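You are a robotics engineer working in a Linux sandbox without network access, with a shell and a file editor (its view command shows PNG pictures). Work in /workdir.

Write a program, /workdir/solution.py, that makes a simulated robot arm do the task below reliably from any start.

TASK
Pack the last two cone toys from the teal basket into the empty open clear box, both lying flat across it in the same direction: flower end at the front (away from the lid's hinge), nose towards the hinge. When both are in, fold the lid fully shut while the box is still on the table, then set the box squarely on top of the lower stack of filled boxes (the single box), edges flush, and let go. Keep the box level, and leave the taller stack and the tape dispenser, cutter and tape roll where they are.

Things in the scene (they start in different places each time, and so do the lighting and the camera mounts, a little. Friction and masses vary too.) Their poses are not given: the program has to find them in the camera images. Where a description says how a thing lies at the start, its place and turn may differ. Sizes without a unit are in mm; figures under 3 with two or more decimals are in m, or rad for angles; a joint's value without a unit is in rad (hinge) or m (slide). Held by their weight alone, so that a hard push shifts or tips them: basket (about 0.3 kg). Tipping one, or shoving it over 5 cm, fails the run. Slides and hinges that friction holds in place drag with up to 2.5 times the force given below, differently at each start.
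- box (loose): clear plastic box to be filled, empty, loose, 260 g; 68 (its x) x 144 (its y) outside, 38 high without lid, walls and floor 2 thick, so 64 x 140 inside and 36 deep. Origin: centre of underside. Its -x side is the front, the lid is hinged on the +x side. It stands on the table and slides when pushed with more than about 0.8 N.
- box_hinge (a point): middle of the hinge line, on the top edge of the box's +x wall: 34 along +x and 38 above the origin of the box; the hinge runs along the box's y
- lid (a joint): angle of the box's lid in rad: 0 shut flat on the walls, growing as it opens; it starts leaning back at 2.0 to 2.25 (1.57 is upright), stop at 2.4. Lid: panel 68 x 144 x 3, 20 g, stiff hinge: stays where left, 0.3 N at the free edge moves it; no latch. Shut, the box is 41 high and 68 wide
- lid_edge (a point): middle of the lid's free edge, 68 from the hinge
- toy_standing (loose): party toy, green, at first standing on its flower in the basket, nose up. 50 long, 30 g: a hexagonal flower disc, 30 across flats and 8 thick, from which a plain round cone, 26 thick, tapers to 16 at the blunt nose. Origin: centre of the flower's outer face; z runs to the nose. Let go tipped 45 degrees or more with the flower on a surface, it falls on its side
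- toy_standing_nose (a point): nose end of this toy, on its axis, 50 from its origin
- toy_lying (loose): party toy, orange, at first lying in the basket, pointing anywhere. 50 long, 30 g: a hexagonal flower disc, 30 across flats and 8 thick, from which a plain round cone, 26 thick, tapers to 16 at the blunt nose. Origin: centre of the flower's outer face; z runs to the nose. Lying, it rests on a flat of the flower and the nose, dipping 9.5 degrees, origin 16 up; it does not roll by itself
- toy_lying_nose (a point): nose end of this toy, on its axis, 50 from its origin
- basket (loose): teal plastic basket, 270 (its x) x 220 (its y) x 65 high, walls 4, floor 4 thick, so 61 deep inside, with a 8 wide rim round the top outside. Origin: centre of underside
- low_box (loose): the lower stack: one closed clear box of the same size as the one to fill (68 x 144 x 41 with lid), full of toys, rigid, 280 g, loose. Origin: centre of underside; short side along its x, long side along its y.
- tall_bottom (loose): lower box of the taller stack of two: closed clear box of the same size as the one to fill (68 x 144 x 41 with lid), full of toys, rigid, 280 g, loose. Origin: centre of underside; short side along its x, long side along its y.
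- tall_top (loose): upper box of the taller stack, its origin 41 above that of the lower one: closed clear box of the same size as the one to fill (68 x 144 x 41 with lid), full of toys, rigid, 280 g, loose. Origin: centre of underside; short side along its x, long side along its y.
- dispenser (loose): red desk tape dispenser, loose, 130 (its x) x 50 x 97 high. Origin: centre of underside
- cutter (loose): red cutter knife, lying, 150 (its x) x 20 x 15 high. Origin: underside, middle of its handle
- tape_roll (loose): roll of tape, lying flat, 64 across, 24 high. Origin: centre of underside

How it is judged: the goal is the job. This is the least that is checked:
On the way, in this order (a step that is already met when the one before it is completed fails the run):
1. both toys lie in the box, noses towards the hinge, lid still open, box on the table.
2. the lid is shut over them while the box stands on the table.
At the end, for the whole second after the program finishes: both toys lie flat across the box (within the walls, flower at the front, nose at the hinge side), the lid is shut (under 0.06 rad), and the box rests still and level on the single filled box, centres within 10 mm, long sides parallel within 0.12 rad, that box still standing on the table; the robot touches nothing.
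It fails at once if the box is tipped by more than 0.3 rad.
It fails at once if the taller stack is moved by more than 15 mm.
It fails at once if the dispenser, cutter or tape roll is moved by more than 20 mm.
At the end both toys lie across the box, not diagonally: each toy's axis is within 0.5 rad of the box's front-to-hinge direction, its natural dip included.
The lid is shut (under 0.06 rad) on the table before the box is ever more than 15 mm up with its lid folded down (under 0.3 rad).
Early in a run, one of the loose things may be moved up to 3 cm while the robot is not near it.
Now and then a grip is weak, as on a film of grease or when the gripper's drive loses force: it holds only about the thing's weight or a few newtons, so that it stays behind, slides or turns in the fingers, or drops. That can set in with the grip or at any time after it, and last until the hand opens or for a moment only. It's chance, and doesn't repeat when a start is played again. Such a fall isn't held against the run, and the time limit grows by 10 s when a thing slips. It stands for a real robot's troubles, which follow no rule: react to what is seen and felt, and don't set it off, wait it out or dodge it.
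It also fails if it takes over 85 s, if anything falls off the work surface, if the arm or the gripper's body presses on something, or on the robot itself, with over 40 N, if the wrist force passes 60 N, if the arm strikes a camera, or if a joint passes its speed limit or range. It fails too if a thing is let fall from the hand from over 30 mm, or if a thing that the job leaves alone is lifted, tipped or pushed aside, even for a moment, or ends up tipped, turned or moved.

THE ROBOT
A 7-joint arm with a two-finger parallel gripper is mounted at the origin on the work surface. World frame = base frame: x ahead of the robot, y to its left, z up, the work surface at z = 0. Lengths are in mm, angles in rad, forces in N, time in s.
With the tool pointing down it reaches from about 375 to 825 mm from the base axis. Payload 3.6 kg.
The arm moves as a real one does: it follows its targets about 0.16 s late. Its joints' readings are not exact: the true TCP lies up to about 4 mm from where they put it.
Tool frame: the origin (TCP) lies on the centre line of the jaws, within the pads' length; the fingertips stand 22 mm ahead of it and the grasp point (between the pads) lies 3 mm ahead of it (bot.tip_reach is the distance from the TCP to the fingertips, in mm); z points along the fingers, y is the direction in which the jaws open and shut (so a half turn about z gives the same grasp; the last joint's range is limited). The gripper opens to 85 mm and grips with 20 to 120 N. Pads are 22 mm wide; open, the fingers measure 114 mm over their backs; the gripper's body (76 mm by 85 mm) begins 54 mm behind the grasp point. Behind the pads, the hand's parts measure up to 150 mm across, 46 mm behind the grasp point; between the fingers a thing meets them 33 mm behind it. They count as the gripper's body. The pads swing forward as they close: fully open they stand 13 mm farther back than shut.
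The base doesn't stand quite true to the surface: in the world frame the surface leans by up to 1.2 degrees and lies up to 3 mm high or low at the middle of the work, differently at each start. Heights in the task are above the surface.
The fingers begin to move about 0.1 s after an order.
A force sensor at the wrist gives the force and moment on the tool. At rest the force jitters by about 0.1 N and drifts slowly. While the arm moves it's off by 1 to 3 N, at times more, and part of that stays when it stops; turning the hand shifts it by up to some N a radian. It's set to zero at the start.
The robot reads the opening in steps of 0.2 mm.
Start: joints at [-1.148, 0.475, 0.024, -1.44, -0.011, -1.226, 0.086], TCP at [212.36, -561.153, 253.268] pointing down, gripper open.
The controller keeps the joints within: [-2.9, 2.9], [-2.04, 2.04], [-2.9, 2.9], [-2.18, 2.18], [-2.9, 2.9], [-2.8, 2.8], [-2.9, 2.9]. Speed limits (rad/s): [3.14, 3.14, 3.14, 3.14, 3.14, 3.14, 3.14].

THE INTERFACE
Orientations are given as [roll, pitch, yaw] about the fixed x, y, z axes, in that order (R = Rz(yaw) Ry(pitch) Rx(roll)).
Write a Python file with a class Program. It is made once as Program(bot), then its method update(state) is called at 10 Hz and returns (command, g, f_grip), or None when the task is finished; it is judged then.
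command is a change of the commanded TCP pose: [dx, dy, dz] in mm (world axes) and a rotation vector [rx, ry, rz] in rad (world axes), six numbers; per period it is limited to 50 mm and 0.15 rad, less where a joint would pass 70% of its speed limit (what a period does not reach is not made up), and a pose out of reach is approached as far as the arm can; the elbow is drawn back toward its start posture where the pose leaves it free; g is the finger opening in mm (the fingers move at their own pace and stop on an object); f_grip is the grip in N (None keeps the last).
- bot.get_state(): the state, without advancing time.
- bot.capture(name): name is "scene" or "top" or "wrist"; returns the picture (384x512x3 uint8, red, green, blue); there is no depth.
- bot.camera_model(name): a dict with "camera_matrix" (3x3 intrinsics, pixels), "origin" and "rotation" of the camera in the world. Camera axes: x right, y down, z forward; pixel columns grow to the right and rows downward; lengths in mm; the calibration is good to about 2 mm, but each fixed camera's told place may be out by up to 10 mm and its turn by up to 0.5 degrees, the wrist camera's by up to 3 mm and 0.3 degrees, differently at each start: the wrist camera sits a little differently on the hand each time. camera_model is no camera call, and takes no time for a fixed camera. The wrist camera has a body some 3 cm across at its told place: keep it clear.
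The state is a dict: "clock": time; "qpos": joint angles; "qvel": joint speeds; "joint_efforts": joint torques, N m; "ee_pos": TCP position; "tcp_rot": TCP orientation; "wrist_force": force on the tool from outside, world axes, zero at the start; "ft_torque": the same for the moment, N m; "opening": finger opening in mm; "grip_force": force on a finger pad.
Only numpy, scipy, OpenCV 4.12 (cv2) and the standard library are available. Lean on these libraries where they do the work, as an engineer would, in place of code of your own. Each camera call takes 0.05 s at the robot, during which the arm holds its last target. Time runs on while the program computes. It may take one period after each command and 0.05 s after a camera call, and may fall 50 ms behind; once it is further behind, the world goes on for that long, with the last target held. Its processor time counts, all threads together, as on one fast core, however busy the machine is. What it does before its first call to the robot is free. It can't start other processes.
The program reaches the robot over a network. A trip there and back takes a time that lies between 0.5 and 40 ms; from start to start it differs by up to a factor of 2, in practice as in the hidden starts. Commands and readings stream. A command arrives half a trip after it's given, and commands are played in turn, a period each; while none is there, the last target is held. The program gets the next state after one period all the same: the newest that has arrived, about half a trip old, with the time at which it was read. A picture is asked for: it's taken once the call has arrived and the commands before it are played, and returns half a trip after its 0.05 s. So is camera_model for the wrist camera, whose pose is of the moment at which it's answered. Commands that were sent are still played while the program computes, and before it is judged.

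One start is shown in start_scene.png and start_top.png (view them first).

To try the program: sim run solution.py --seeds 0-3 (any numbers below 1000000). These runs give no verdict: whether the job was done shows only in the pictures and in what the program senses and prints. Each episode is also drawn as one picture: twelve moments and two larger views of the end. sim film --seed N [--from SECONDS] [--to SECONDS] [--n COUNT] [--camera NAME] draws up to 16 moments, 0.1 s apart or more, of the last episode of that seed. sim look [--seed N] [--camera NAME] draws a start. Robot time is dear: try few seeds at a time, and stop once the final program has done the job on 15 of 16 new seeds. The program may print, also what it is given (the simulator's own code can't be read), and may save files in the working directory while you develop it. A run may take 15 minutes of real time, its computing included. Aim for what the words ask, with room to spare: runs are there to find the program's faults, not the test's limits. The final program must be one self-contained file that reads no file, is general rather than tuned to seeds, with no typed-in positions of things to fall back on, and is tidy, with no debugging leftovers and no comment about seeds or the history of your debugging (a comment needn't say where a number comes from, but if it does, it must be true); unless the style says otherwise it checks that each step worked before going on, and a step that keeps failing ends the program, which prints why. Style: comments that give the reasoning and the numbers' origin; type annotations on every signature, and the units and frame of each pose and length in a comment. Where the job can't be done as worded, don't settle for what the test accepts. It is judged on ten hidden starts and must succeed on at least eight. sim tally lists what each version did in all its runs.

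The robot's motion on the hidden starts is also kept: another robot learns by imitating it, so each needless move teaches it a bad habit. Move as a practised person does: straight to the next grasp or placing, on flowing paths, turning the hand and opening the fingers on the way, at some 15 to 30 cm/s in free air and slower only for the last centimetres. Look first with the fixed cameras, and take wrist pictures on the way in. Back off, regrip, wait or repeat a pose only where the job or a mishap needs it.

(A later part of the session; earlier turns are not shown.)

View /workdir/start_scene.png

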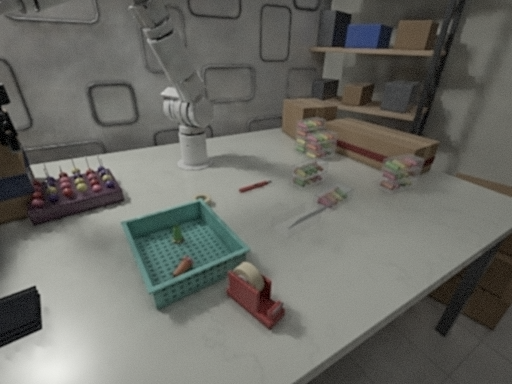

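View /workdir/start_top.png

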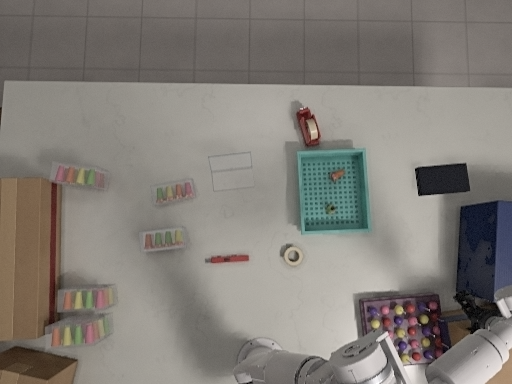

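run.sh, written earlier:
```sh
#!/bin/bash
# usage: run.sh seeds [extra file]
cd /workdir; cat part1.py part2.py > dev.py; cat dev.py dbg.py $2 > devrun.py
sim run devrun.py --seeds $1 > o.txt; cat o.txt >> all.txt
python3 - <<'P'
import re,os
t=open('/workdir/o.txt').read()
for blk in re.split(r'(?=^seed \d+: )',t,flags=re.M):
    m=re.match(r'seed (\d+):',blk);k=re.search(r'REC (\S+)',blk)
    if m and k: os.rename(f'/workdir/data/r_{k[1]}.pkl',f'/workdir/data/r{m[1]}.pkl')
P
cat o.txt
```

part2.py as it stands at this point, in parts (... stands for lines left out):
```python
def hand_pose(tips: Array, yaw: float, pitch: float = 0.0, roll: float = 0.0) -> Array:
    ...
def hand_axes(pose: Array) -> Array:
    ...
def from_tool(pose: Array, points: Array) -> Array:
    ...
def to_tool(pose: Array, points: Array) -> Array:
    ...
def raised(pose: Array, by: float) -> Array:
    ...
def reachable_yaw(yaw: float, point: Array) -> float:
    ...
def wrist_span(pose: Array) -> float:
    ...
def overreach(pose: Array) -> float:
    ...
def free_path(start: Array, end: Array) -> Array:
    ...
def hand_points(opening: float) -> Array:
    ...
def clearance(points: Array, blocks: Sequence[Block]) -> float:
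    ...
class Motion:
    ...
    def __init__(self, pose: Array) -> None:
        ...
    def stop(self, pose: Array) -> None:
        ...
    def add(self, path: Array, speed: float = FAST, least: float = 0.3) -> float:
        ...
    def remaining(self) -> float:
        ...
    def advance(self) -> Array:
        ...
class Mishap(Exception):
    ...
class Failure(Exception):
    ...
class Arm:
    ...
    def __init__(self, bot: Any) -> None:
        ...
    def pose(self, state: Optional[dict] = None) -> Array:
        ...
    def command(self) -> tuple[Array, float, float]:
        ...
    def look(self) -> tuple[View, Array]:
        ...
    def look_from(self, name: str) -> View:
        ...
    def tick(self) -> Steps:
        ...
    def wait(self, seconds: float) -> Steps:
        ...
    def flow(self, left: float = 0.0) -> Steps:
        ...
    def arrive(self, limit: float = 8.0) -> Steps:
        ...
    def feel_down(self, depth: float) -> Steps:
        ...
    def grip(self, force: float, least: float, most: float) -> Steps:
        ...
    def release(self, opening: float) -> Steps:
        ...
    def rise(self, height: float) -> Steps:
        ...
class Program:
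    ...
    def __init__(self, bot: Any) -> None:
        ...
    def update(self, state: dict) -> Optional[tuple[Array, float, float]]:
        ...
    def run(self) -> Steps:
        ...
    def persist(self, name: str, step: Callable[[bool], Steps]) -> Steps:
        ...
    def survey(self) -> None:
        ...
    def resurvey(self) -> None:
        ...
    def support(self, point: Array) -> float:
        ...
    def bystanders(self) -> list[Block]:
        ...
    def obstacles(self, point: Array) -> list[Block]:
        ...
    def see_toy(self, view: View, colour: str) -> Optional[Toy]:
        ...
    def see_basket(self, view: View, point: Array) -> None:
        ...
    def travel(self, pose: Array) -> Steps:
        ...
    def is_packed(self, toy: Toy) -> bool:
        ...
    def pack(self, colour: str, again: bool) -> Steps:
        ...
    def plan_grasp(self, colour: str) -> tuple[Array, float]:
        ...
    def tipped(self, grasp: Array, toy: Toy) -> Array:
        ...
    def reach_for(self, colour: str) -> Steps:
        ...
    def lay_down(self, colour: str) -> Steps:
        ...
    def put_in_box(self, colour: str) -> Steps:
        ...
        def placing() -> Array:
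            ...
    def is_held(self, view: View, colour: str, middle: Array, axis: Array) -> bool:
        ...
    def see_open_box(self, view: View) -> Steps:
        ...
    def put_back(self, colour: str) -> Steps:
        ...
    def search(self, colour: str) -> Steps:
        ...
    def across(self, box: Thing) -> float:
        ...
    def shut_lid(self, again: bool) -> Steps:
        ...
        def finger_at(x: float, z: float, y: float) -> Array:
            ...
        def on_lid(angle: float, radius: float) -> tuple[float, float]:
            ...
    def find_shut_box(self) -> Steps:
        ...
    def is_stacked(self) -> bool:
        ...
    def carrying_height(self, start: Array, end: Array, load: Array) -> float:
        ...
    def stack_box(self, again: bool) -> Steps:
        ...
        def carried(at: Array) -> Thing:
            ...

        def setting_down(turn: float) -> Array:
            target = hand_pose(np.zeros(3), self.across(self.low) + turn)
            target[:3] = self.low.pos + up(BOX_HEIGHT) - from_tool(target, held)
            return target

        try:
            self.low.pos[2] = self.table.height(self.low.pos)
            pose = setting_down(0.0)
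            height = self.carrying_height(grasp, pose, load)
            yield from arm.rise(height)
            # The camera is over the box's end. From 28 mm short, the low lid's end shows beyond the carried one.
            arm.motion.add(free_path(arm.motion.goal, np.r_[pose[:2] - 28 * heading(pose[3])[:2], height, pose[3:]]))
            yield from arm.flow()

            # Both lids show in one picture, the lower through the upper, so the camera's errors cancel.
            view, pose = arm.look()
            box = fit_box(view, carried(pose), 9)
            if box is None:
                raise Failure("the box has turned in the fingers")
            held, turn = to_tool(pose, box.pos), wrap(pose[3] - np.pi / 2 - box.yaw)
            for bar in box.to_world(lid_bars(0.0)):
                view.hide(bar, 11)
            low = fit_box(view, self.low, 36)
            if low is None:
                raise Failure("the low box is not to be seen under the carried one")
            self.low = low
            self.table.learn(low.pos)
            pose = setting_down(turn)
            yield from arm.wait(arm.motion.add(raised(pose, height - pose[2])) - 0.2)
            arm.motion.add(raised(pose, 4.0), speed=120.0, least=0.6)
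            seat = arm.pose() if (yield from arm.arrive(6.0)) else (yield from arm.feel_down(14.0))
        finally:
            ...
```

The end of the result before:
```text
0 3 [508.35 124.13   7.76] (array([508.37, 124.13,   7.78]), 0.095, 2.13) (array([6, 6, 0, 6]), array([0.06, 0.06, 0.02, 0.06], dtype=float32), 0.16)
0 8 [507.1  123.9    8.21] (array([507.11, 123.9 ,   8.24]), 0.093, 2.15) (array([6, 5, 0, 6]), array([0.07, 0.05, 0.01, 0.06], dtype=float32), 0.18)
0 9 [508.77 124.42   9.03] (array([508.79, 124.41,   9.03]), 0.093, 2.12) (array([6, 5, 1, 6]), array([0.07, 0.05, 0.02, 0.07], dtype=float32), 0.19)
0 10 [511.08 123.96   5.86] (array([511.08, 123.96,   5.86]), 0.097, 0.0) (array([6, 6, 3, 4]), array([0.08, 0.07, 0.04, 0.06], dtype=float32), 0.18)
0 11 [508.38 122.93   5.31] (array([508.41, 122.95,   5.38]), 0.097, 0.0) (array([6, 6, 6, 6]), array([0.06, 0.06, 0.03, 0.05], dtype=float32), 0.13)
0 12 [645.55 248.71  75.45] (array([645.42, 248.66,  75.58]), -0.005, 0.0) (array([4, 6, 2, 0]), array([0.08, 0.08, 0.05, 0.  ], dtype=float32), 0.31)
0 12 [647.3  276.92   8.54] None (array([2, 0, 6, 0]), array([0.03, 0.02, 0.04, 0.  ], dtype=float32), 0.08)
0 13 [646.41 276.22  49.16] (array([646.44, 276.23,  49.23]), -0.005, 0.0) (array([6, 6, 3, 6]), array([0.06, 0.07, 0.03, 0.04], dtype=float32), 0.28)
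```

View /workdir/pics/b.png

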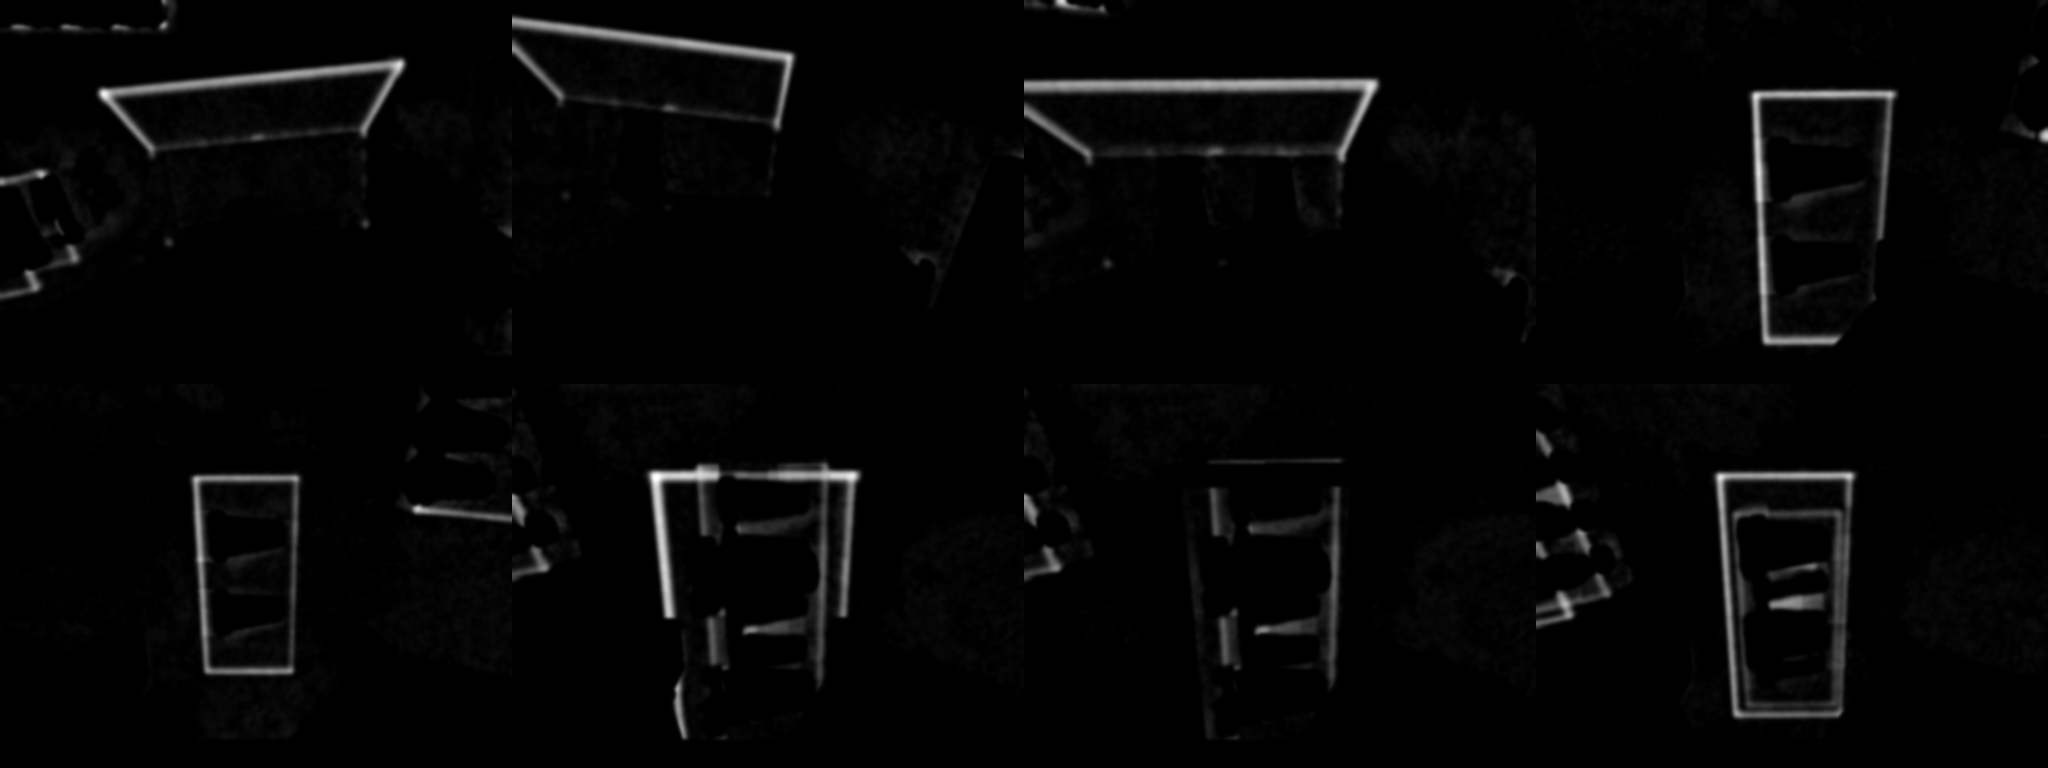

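```bash
cd /workdir; python3 - <<'E'
s=open('part2.py').read()
a=s.index("            self.low.pos[2] = self.table.height(self.low.pos)"); b=s.index("            pose = setting_down(turn)")
s=s[:a]+'''            self.low.pos[2] = self.table.height(self.low.pos)
            pose, turn = setting_down(0.0), 0.0
            height = self.carrying_height(grasp, pose, load)
            yield from arm.rise(height)
            # The camera is over the carried box's end, so stop short: the low lid's end then shows beyond it.
            for short in (32.0, 60.0, 10.0):
                arm.motion.add(free_path(arm.motion.goal, np.r_[pose[:2] - short * heading(pose[3])[:2], height, pose[3:]]))
                yield from arm.flow()
                view, seen_at = arm.look()
                box = fit_box(view, carried(seen_at), 9) or carried(seen_at)
                held, turn = to_tool(seen_at, box.pos), wrap(seen_at[3] - np.pi / 2 - box.yaw)
                for bar in box.to_world(lid_bars(0.0)):
                    view.hide(bar, 9)
                low = fit_box(view, self.low, 36)  # both lids are measured in one picture, so the camera's errors cancel
                if low and box.to_local(low.pos)[1] > 10:
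                    break
            else:
                raise Failure("the low box is not to be seen under the carried one")
            self.low = low
            self.table.learn(low.pos)
'''+s[b:]
open('part2.py','w').write(s)
E
./run.sh 0-3
```

```text
seed 0: ran (35.83 s, 0.12 s of it while the program computed)
  peaks (forces smoothed over 0.04 s; joint_speed as a share of its limit): {'wrist_N': 16.77, 'joint_speed': 0.69}
  printed:
       v0 find_toy 5ms [ 466.77 -217.55   15.87] -3.11 0.0 []
       v0 find_toy 4ms [ 371.1  -217.01   15.87] -0.08 1.0 []
       dbg 0.0 [(0.037746310234069824), [-0.88, -0.91, -0.29, -0.75]]
    2.2 look [ 450.26 -239.79  135.35   -2.97    0.     -0.  ]
       v2 basket_floor 2ms 7.6586906744879 []
       v2 find_toy 31ms [ 462.73 -218.18   19.39] -3.07 0.0 [([12.1, 214.8, 351.7], 0.4)]
    7.0 look [500.65 124.68 127.43  -0.06  -0.01  -0.  ]
       v3 fit_box 71ms [508.14 124.57   7.75] 0.1 2.13 [(([6, 6, 0, 6]), ([0.06, 0.06, 0.02, 0.07]), 0.2)]
       dbg 7.2 [('held', (0.77))]
    9.4 look [505.77 154.48  95.81   0.1   -0.    -0.  ]
       v4 find_toy 27ms [502.73 152.67  21.62] 0.11 0.0 [([12.7, 259.8, 421.5], 0.36)]
    12.0 look [ 372.16 -214.29  128.95    1.14   -0.5    -0.  ]
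       v5 basket_floor 1ms 6.5278183216869365 []
       v5 find_toy 67ms [ 367.9  -223.91   31.81] 0.0 1.0 [([316.3, 247.7, 71.1], 1.06)]
    15.6 look [ 391.24 -220.24   53.71    1.13    0.05    0.01]
       v6 basket_floor 2ms 6.2061527608133815 []
       v6 find_toy 55ms [ 392.35 -206.87   18.71] 1.19 0.0 [([34.0, 374.2, 522.9], 0.54)]
    19.4 look [500.36  66.81 131.6    0.2   -0.     0.  ]
       v8 fit_box 63ms [507.06 123.87   8.06] 0.09 2.15 [(([6, 6, 0, 6]), ([0.06, 0.05, 0.01, 0.07]), 0.19)]
       dbg 19.5 [('held', (0.73))]
    21.7 look [509.04  94.08  95.89   0.09   0.01   0.  ]
       v9 find_toy 27ms [510.9   93.39  21.94] 0.11 0.0 [([4.9, 254.0, 417.0], 0.19)]
       v9 fit_box 18ms [508.76 124.35   8.76] 0.09 2.12 [(([6, 5, 1, 6]), ([0.07, 0.05, 0.02, 0.07]), 0.16)]
       v9 find_toy 28ms [503.22 152.43  22.64] 0.13 0.0 [([12.5, 124.3, 273.1], 0.36)]
       dbg 26.2 [('seat', (-1.543729751340308))]
    26.9 look [492.32 123.61  74.65   1.66   0.    -0.  ]
       v10 fit_box 23ms [511.8  123.99   6.02] 0.1 0.0 [(([6, 6, 3, 4]), ([0.08, 0.07, 0.04, 0.06]), 0.22)]
    29.9 look [647.74 221.72  91.37   1.56  -0.    -0.  ]
       v11 fit_box 31ms [649.53 221.55  73.57] -0.0 0.0 [(([4, 6, 2, 0]), ([0.08, 0.08, 0.05, 0.  ]), 0.33)]
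       v11 fit_box 31ms [646.69 253.35   9.37] 0.0 0.0 [(([2, 6, 5, 4]), ([0.05, 0.06, 0.05, 0.02]), 0.11)]
       dbg 31.7 [('seat', (-0.733916800988041))]
    32.8 look [645.18 254.14 126.06   1.56   0.     0.  ]
       v12 fit_box 27ms [646.48 253.51  49.08] -0.01 0.0 [(([6, 6, 4, 6]), ([0.06, 0.07, 0.03, 0.06]), 0.26)]
    Done at 32.8 s
    34.3 look [525.49 208.84 172.34   1.56   0.     0.  ]
       v13 fit_box 19ms [646.58 254.47  48.07] -0.01 0.0 [(([3, 6, 6, 6]), ([0.07, 0.07, 0.03, 0.05]), 0.29)]
       v13 fit_box 27ms None [(([0, 5, 1, 0]), ([0.  , 0.03, 0.02, 0.02]), 0.05)]
    REC 21673_19258
seed 1: ran (39.97 s, 0.3 s of it while the program computed)
  peaks (forces smoothed over 0.04 s; joint_speed as a share of its limit): {'wrist_N': 20.59, 'joint_speed': 0.7}
  printed:
       v0 find_toy 6ms [ 498.41 -174.54   15.87] 0.47 0.0 []
       v0 find_toy 3ms [ 372.32 -215.88   15.87] -2.22 1.0 []
       dbg 0.0 [(0.03791913390159607), [-0.88, -0.38, -0.61, -0.8]]
    2.4 look [ 477.39 -197.45  132.81    0.36    0.      0.  ]
       v2 basket_floor 2ms 9.044356877052849 []
       v2 find_toy 46ms [ 506.87 -189.68   20.76] 0.45 0.0 [([7.6, 211.3, 510.0], 0.29)]
    6.0 look [485.27  47.04 128.32   0.18  -0.     0.  ]
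       v3 fit_box 47ms [486.9    9.83   2.48] 0.15 2.07 [(([6, 6, 0, 5]), ([0.04, 0.04, 0.01, 0.04]), 0.32)]
       dbg 6.2 [('held', (0.84))]
    8.6 look [481.51  39.69  88.68   0.14   0.     0.  ]
       v4 find_toy 35ms [483.65  40.86  16.36] 0.11 0.0 [([13.2, 228.7, 384.3], 0.34)]
    10.9 look [ 387.1  -205.19  130.68   -2.06   -0.47    0.01]
       v5 basket_floor 0ms 7.335665873560856 []
       v5 find_toy 35ms [ 382.17 -231.25   32.9 ] 0.0 1.0 [([213.1, 267.9, 55.7], 0.94)]
    15.9 look [ 409.83 -217.59   53.98   -1.92    0.1    -0.01]
       v6 basket_floor 0ms 8.813609977857226 []
       v6 find_toy 31ms [ 419.   -196.02   33.09] 0.0 1.0 [([37.3, 280.9, 27.4], 0.53)]
    20.1 look [ 420.75 -194.27  128.88    0.92   -0.5     0.  ]
       v7 basket_floor 0ms 7.824821490460238 []
       v7 find_toy 31ms [ 414.99 -198.26   33.14] 0.0 1.0 [([255.4, 251.0, 75.5], 1.11)]
    23.7 look [ 430.72 -204.64   56.68    0.92    0.01    0.01]
       v8 basket_floor 1ms 8.14285743047381 []
       v8 find_toy 55ms [ 449.33 -170.45   19.88] 0.88 0.0 [([34.4, 371.3, 717.3], 0.59)]
    27.1 look [483.27 -38.74 128.05   0.28  -0.     0.  ]
       v10 fit_box 71ms [483.11   8.4    3.51] 0.15 2.13 [(([6, 6, 0, 6]), ([0.04, 0.04, 0.01, 0.04]), 0.08)]
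       dbg 27.3 [('held', (0.84))]
    29.5 look [485.78 -22.35  91.03   0.14   0.     0.  ]
       v11 find_toy 31ms [487.96 -19.15  17.39] 0.13 0.0 [([13.1, 254.2, 416.8], 0.3)]
       v11 fit_box 26ms [484.35   9.32   4.15] 0.15 2.12 [(([6, 5, 0, 6]), ([0.05, 0.04, 0.01, 0.04]), 0.05)]
       v11 find_toy 43ms [483.9   40.43  18.02] 0.13 0.0 [([14.6, 171.0, 395.0], 0.26)]
       dbg 33.7 [('seat', (0.21122937034293443))]
    34.4 look [468.21   7.67  71.31   1.71  -0.    -0.  ]
       v12 fit_box 31ms [484.87   6.43   1.4 ] 0.15 0.0 [(([6, 6, 5, 0]), ([0.05, 0.05, 0.03, 0.01]), 0.04)]
    37.3 look [505.58 194.66 111.48   1.61  -0.    -0.  ]
       v13 fit_box 32ms None [(([2, 4, 2, 0]), ([0.06, 0.06, 0.03, 0.  ]), 0.04)]
       v13 fit_box 35ms None [(([1, 6, 0, 0]), ([0.02, 0.03, 0.01, 0.01]), 0.01)]
    37.8 look [507.56 181.33 109.53   1.61   0.     0.  ]
       v14 fit_box 31ms [506.11 181.53  91.16] 0.04 0.0 [(([2, 6, 2, 0]), ([0.06, 0.05, 0.03, 0.  ]), 0.09)]
       v14 fit_box 23ms None [(([2, 6, 1, 0]), ([0.02, 0.03, 0.03, 0.02]), 0.05)]
    38.5 look [504.29 218.96 111.99   1.61  -0.    -0.  ]
       v15 fit_box 15ms [502.46 218.87  93.77] 0.04 0.0 [(([2, 6, 2, 0]), ([0.06, 0.06, 0.03, 0.  ]), 0.1)]
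       v15 fit_box 19ms None [(([1, 0, 0, 0]), ([0.02, 0.  , 0.01, 0.01]), 0.0)]
    Stopped at 38.5 s: the low box is not to be seen under the carried one
    REC 21191_19267
seed 2: ran (38.18 s, 0.18 s of it while the program computed)
  peaks (forces smoothed over 0.04 s; joint_speed as a share of its limit): {'wrist_N': 16.01, 'joint_speed': 0.68}
  printed:
       v0 find_toy 7ms [ 550.9  -216.75   15.87] -2.07 0.0 []
       v0 find_toy 3ms [ 443.67 -214.6    15.87] -1.5 1.0 []
       dbg 0.0 [(0.04498782008886337), [-0.92, -0.61, -0.42, -0.83]]
    2.3 look [ 528.24 -237.11  133.95   -2.01    0.      0.  ]
       v2 basket_floor 0ms 3.1369379344445747 []
       v2 find_toy 31ms [ 539.99 -218.9    15.04] -2.03 0.0 [([11.8, 192.7, 324.8], 0.35)]
    6.4 look [643.65  26.01 126.18  -0.17  -0.    -0.  ]
       v3 fit_box 47ms [643.08  15.53   2.46] -0.02 2.17 [(([6, 6, 0, 6]), ([0.06, 0.06, 0.02, 0.06]), 0.14)]
       dbg 6.5 [('held', (0.81))]
    8.8 look [644.14  45.53  89.15  -0.02   0.    -0.  ]
       v4 find_toy 37ms [642.16  44.92  16.33] 0.0 0.0 [([13.5, 260.6, 420.2], 0.41)]
    10.6 look [ 457.11 -197.96  125.33    1.16   -0.45    0.  ]
       v5 basket_floor 2ms 0.5708470078168375 []
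       v5 find_toy 55ms [ 435.4  -222.05   26.12] 0.0 1.0 [([351.4, 291.8, 73.7], 1.08)]
    14.3 look [ 436.16 -224.32  121.71   -1.58   -0.5     0.  ]
       v6 basket_floor 1ms -1.7844545764521627 []
       v6 find_toy 31ms [ 433.44 -215.65   24.77] 0.0 1.0 [([281.6, 239.9, 51.0], 0.73)]
    17.8 look [ 454.18 -220.22   48.49   -1.58    0.01   -0.  ]
       v7 basket_floor 1ms 1.5832229641820277 []
       v7 find_toy 43ms [ 439.17 -258.32   11.82] -1.61 0.0 [([38.4, 383.0, 754.8], 0.52)]
    21.7 look [623.39 -36.64 128.99  -0.17  -0.     0.  ]
       v9 fit_box 52ms [642.48  15.86   2.75] -0.02 2.19 [(([6, 5, 0, 6]), ([0.07, 0.03, 0.01, 0.05]), 0.11)]
       dbg 21.8 [('held', (0.82))]
    24.0 look [641.63 -14.47  90.48  -0.02   0.     0.  ]
       v10 find_toy 67ms [641.53 -15.04  16.62] -0.01 0.0 [([6.2, 263.8, 422.5], 0.18)]
       v10 fit_box 29ms [644.32  15.55   4.64] -0.03 2.15 [(([6, 5, 0, 6]), ([0.07, 0.04, 0.02, 0.08]), 0.1)]
       v10 find_toy 43ms [642.67  44.27  18.51] 0.02 0.0 [([13.7, 129.0, 275.7], 0.45)]
       dbg 28.6 [('seat', (-1.0270796239065945))]
    29.3 look [626.76  16.81  71.72   1.54  -0.    -0.  ]
       v11 fit_box 31ms [647.63  14.08   1.05] -0.02 0.0 [(([6, 6, 3, 4]), ([0.08, 0.07, 0.04, 0.06]), 0.16)]
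    32.4 look [572.78 227.12  83.15   1.68  -0.     0.  ]
       v12 fit_box 23ms [574.29 227.15  64.6 ] 0.12 0.0 [(([4, 5, 2, 0]), ([0.08, 0.08, 0.05, 0.  ]), 0.42)]
       v12 fit_box 31ms [561.91 256.09   5.31] 0.11 0.0 [(([5, 6, 5, 0]), ([0.04, 0.06, 0.05, 0.01]), 0.07)]
       dbg 34.1 [('seat', (-0.7015515623880901))]
    35.2 look [560.18 255.91 122.43   1.67   0.     0.  ]
       v13 fit_box 24ms [561.46 256.1   44.58] 0.1 0.0 [(([6, 6, 3, 6]), ([0.06, 0.07, 0.04, 0.06]), 0.3)]
    Done at 35.2 s
    36.7 look [445.83 198.62 169.05   1.67   0.     0.  ]
       v14 fit_box 28ms [561.92 256.65  44.71] 0.09 0.0 [(([3, 6, 6, 6]), ([0.06, 0.07, 0.03, 0.05]), 0.19)]
       v14 fit_box 27ms None [(([0, 5, 3, 0]), ([0.01, 0.03, 0.02, 0.02]), 0.05)]
    REC 21599_19264
seed 3: ran (36.08 s, 0.22 s of it while the program computed)
  peaks (forces smoothed over 0.04 s; joint_speed as a share of its limit): {'wrist_N': 12.95, 'joint_speed': 0.54}
  printed:
       v0 find_toy 7ms [ 544.02 -332.95   15.87] 0.0 0.0 []
       v0 find_toy 7ms [ 416.25 -324.49   15.87] -2.09 1.0 []
       dbg 0.0 [(0.045151930302381516), [-0.91, -0.63, -0.08, -0.86]]
    2.1 look [ 522.25 -345.    134.7    -0.08   -0.     -0.  ]
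       v2 basket_floor 4ms 3.1847402683133623 []
       v2 find_toy 103ms [ 543.91 -326.79   15.1 ] -0.02 0.0 [([20.0, 216.0, 460.5], 0.58)]
    5.9 look [630.78 -33.86 127.81   0.02  -0.     0.  ]
       v3 fit_box 75ms [622.15 -32.71   3.99] 0.04 2.15 [(([6, 6, 0, 6]), ([0.05, 0.05, 0.01, 0.05]), 0.13)]
       dbg 6.1 [('held', (0.71))]
    8.4 look [620.35  -3.1   91.98   0.04   0.    -0.  ]
       v4 find_toy 59ms [623.23  -3.16  17.86] 0.04 0.0 [([9.7, 238.7, 400.6], 0.28)]
    10.2 look [ 431.65 -300.17  126.15    0.27   -0.45   -0.  ]
       v5 basket_floor 0ms 0.2515282499974205 []
       v5 find_toy 35ms [ 416.11 -320.44   26.04] 0.0 1.0 [([254.6, 209.4, 61.6], 0.93)]
    15.0 look [ 440.9  -319.33   50.51    0.81    0.09    0.  ]
       v6 basket_floor 0ms 0.8008934194484425 []
       v6 find_toy 32ms [ 445.29 -310.42   13.21] 0.8 0.0 [([27.9, 378.4, 471.5], 0.5)]
    18.6 look [604.55 -88.45 128.82   0.11  -0.     0.  ]
       v8 fit_box 51ms [622.18 -32.25   4.56] 0.04 2.15 [(([6, 6, 0, 6]), ([0.05, 0.04, 0.01, 0.05]), 0.13)]
       dbg 18.8 [('held', (0.75))]
    21.0 look [622.16 -62.23  92.47   0.04   0.     0.  ]
       v9 find_toy 35ms [622.51 -64.21  18.43] 0.06 0.0 [([6.4, 247.3, 402.3], 0.22)]
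       v9 fit_box 30ms [623.52 -32.11   4.96] 0.04 2.13 [(([6, 5, 0, 6]), ([0.05, 0.04, 0.02, 0.06]), 0.06)]
       v9 find_toy 43ms [623.37  -3.83  18.83] 0.05 0.0 [([10.5, 145.6, 331.5], 0.2)]
       dbg 25.8 [('seat', (-2.931562375096476))]
    26.5 look [607.22 -32.61  70.12   1.61  -0.    -0.  ]
       v10 fit_box 31ms [624.63 -32.1    2.12] 0.04 0.0 [(([6, 6, 5, 5]), ([0.05, 0.05, 0.04, 0.04]), 0.17)]
    29.9 look [403.57 264.9   85.06   1.63  -0.    -0.  ]
       v11 fit_box 32ms [404.55 265.35  68.18] 0.06 0.0 [(([3, 6, 2, 0]), ([0.06, 0.06, 0.04, 0.  ]), 0.32)]
       v11 fit_box 35ms [401.79 308.3   -0.17] 0.05 0.0 [(([2, 6, 3, 0]), ([0.04, 0.04, 0.04, 0.02]), 0.11)]
       dbg 31.9 [('seat', (-0.801379958156474))]
    33.1 look [400.36 307.71 115.96   1.61   0.     0.  ]
       v12 fit_box 27ms [401.36 307.98  40.58] 0.04 0.0 [(([6, 6, 4, 6]), ([0.05, 0.05, 0.03, 0.05]), 0.19)]
    Done at 33.1 s
    34.6 look [285.58 255.84 161.88   1.6   -0.    -0.  ]
       v13 fit_box 24ms [400.1  308.12  39.65] 0.04 0.0 [(([1, 6, 6, 6]), ([0.04, 0.04, 0.02, 0.04]), 0.09)]
       v13 fit_box 19ms None [(([0, 0, 0, 0]), ([0.01, 0.02, 0.02, 0.02]), 0.0)]
    REC 21708_19257
seed 0 drawn, picture: /workdir/pics/film_26_0.png
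seed 1 drawn, picture: /workdir/pics/film_26_1.png
seed 2 drawn, picture: /workdir/pics/film_26_2.png
seed 3 drawn, picture: /workdir/pics/film_26_3.png
4 run
```

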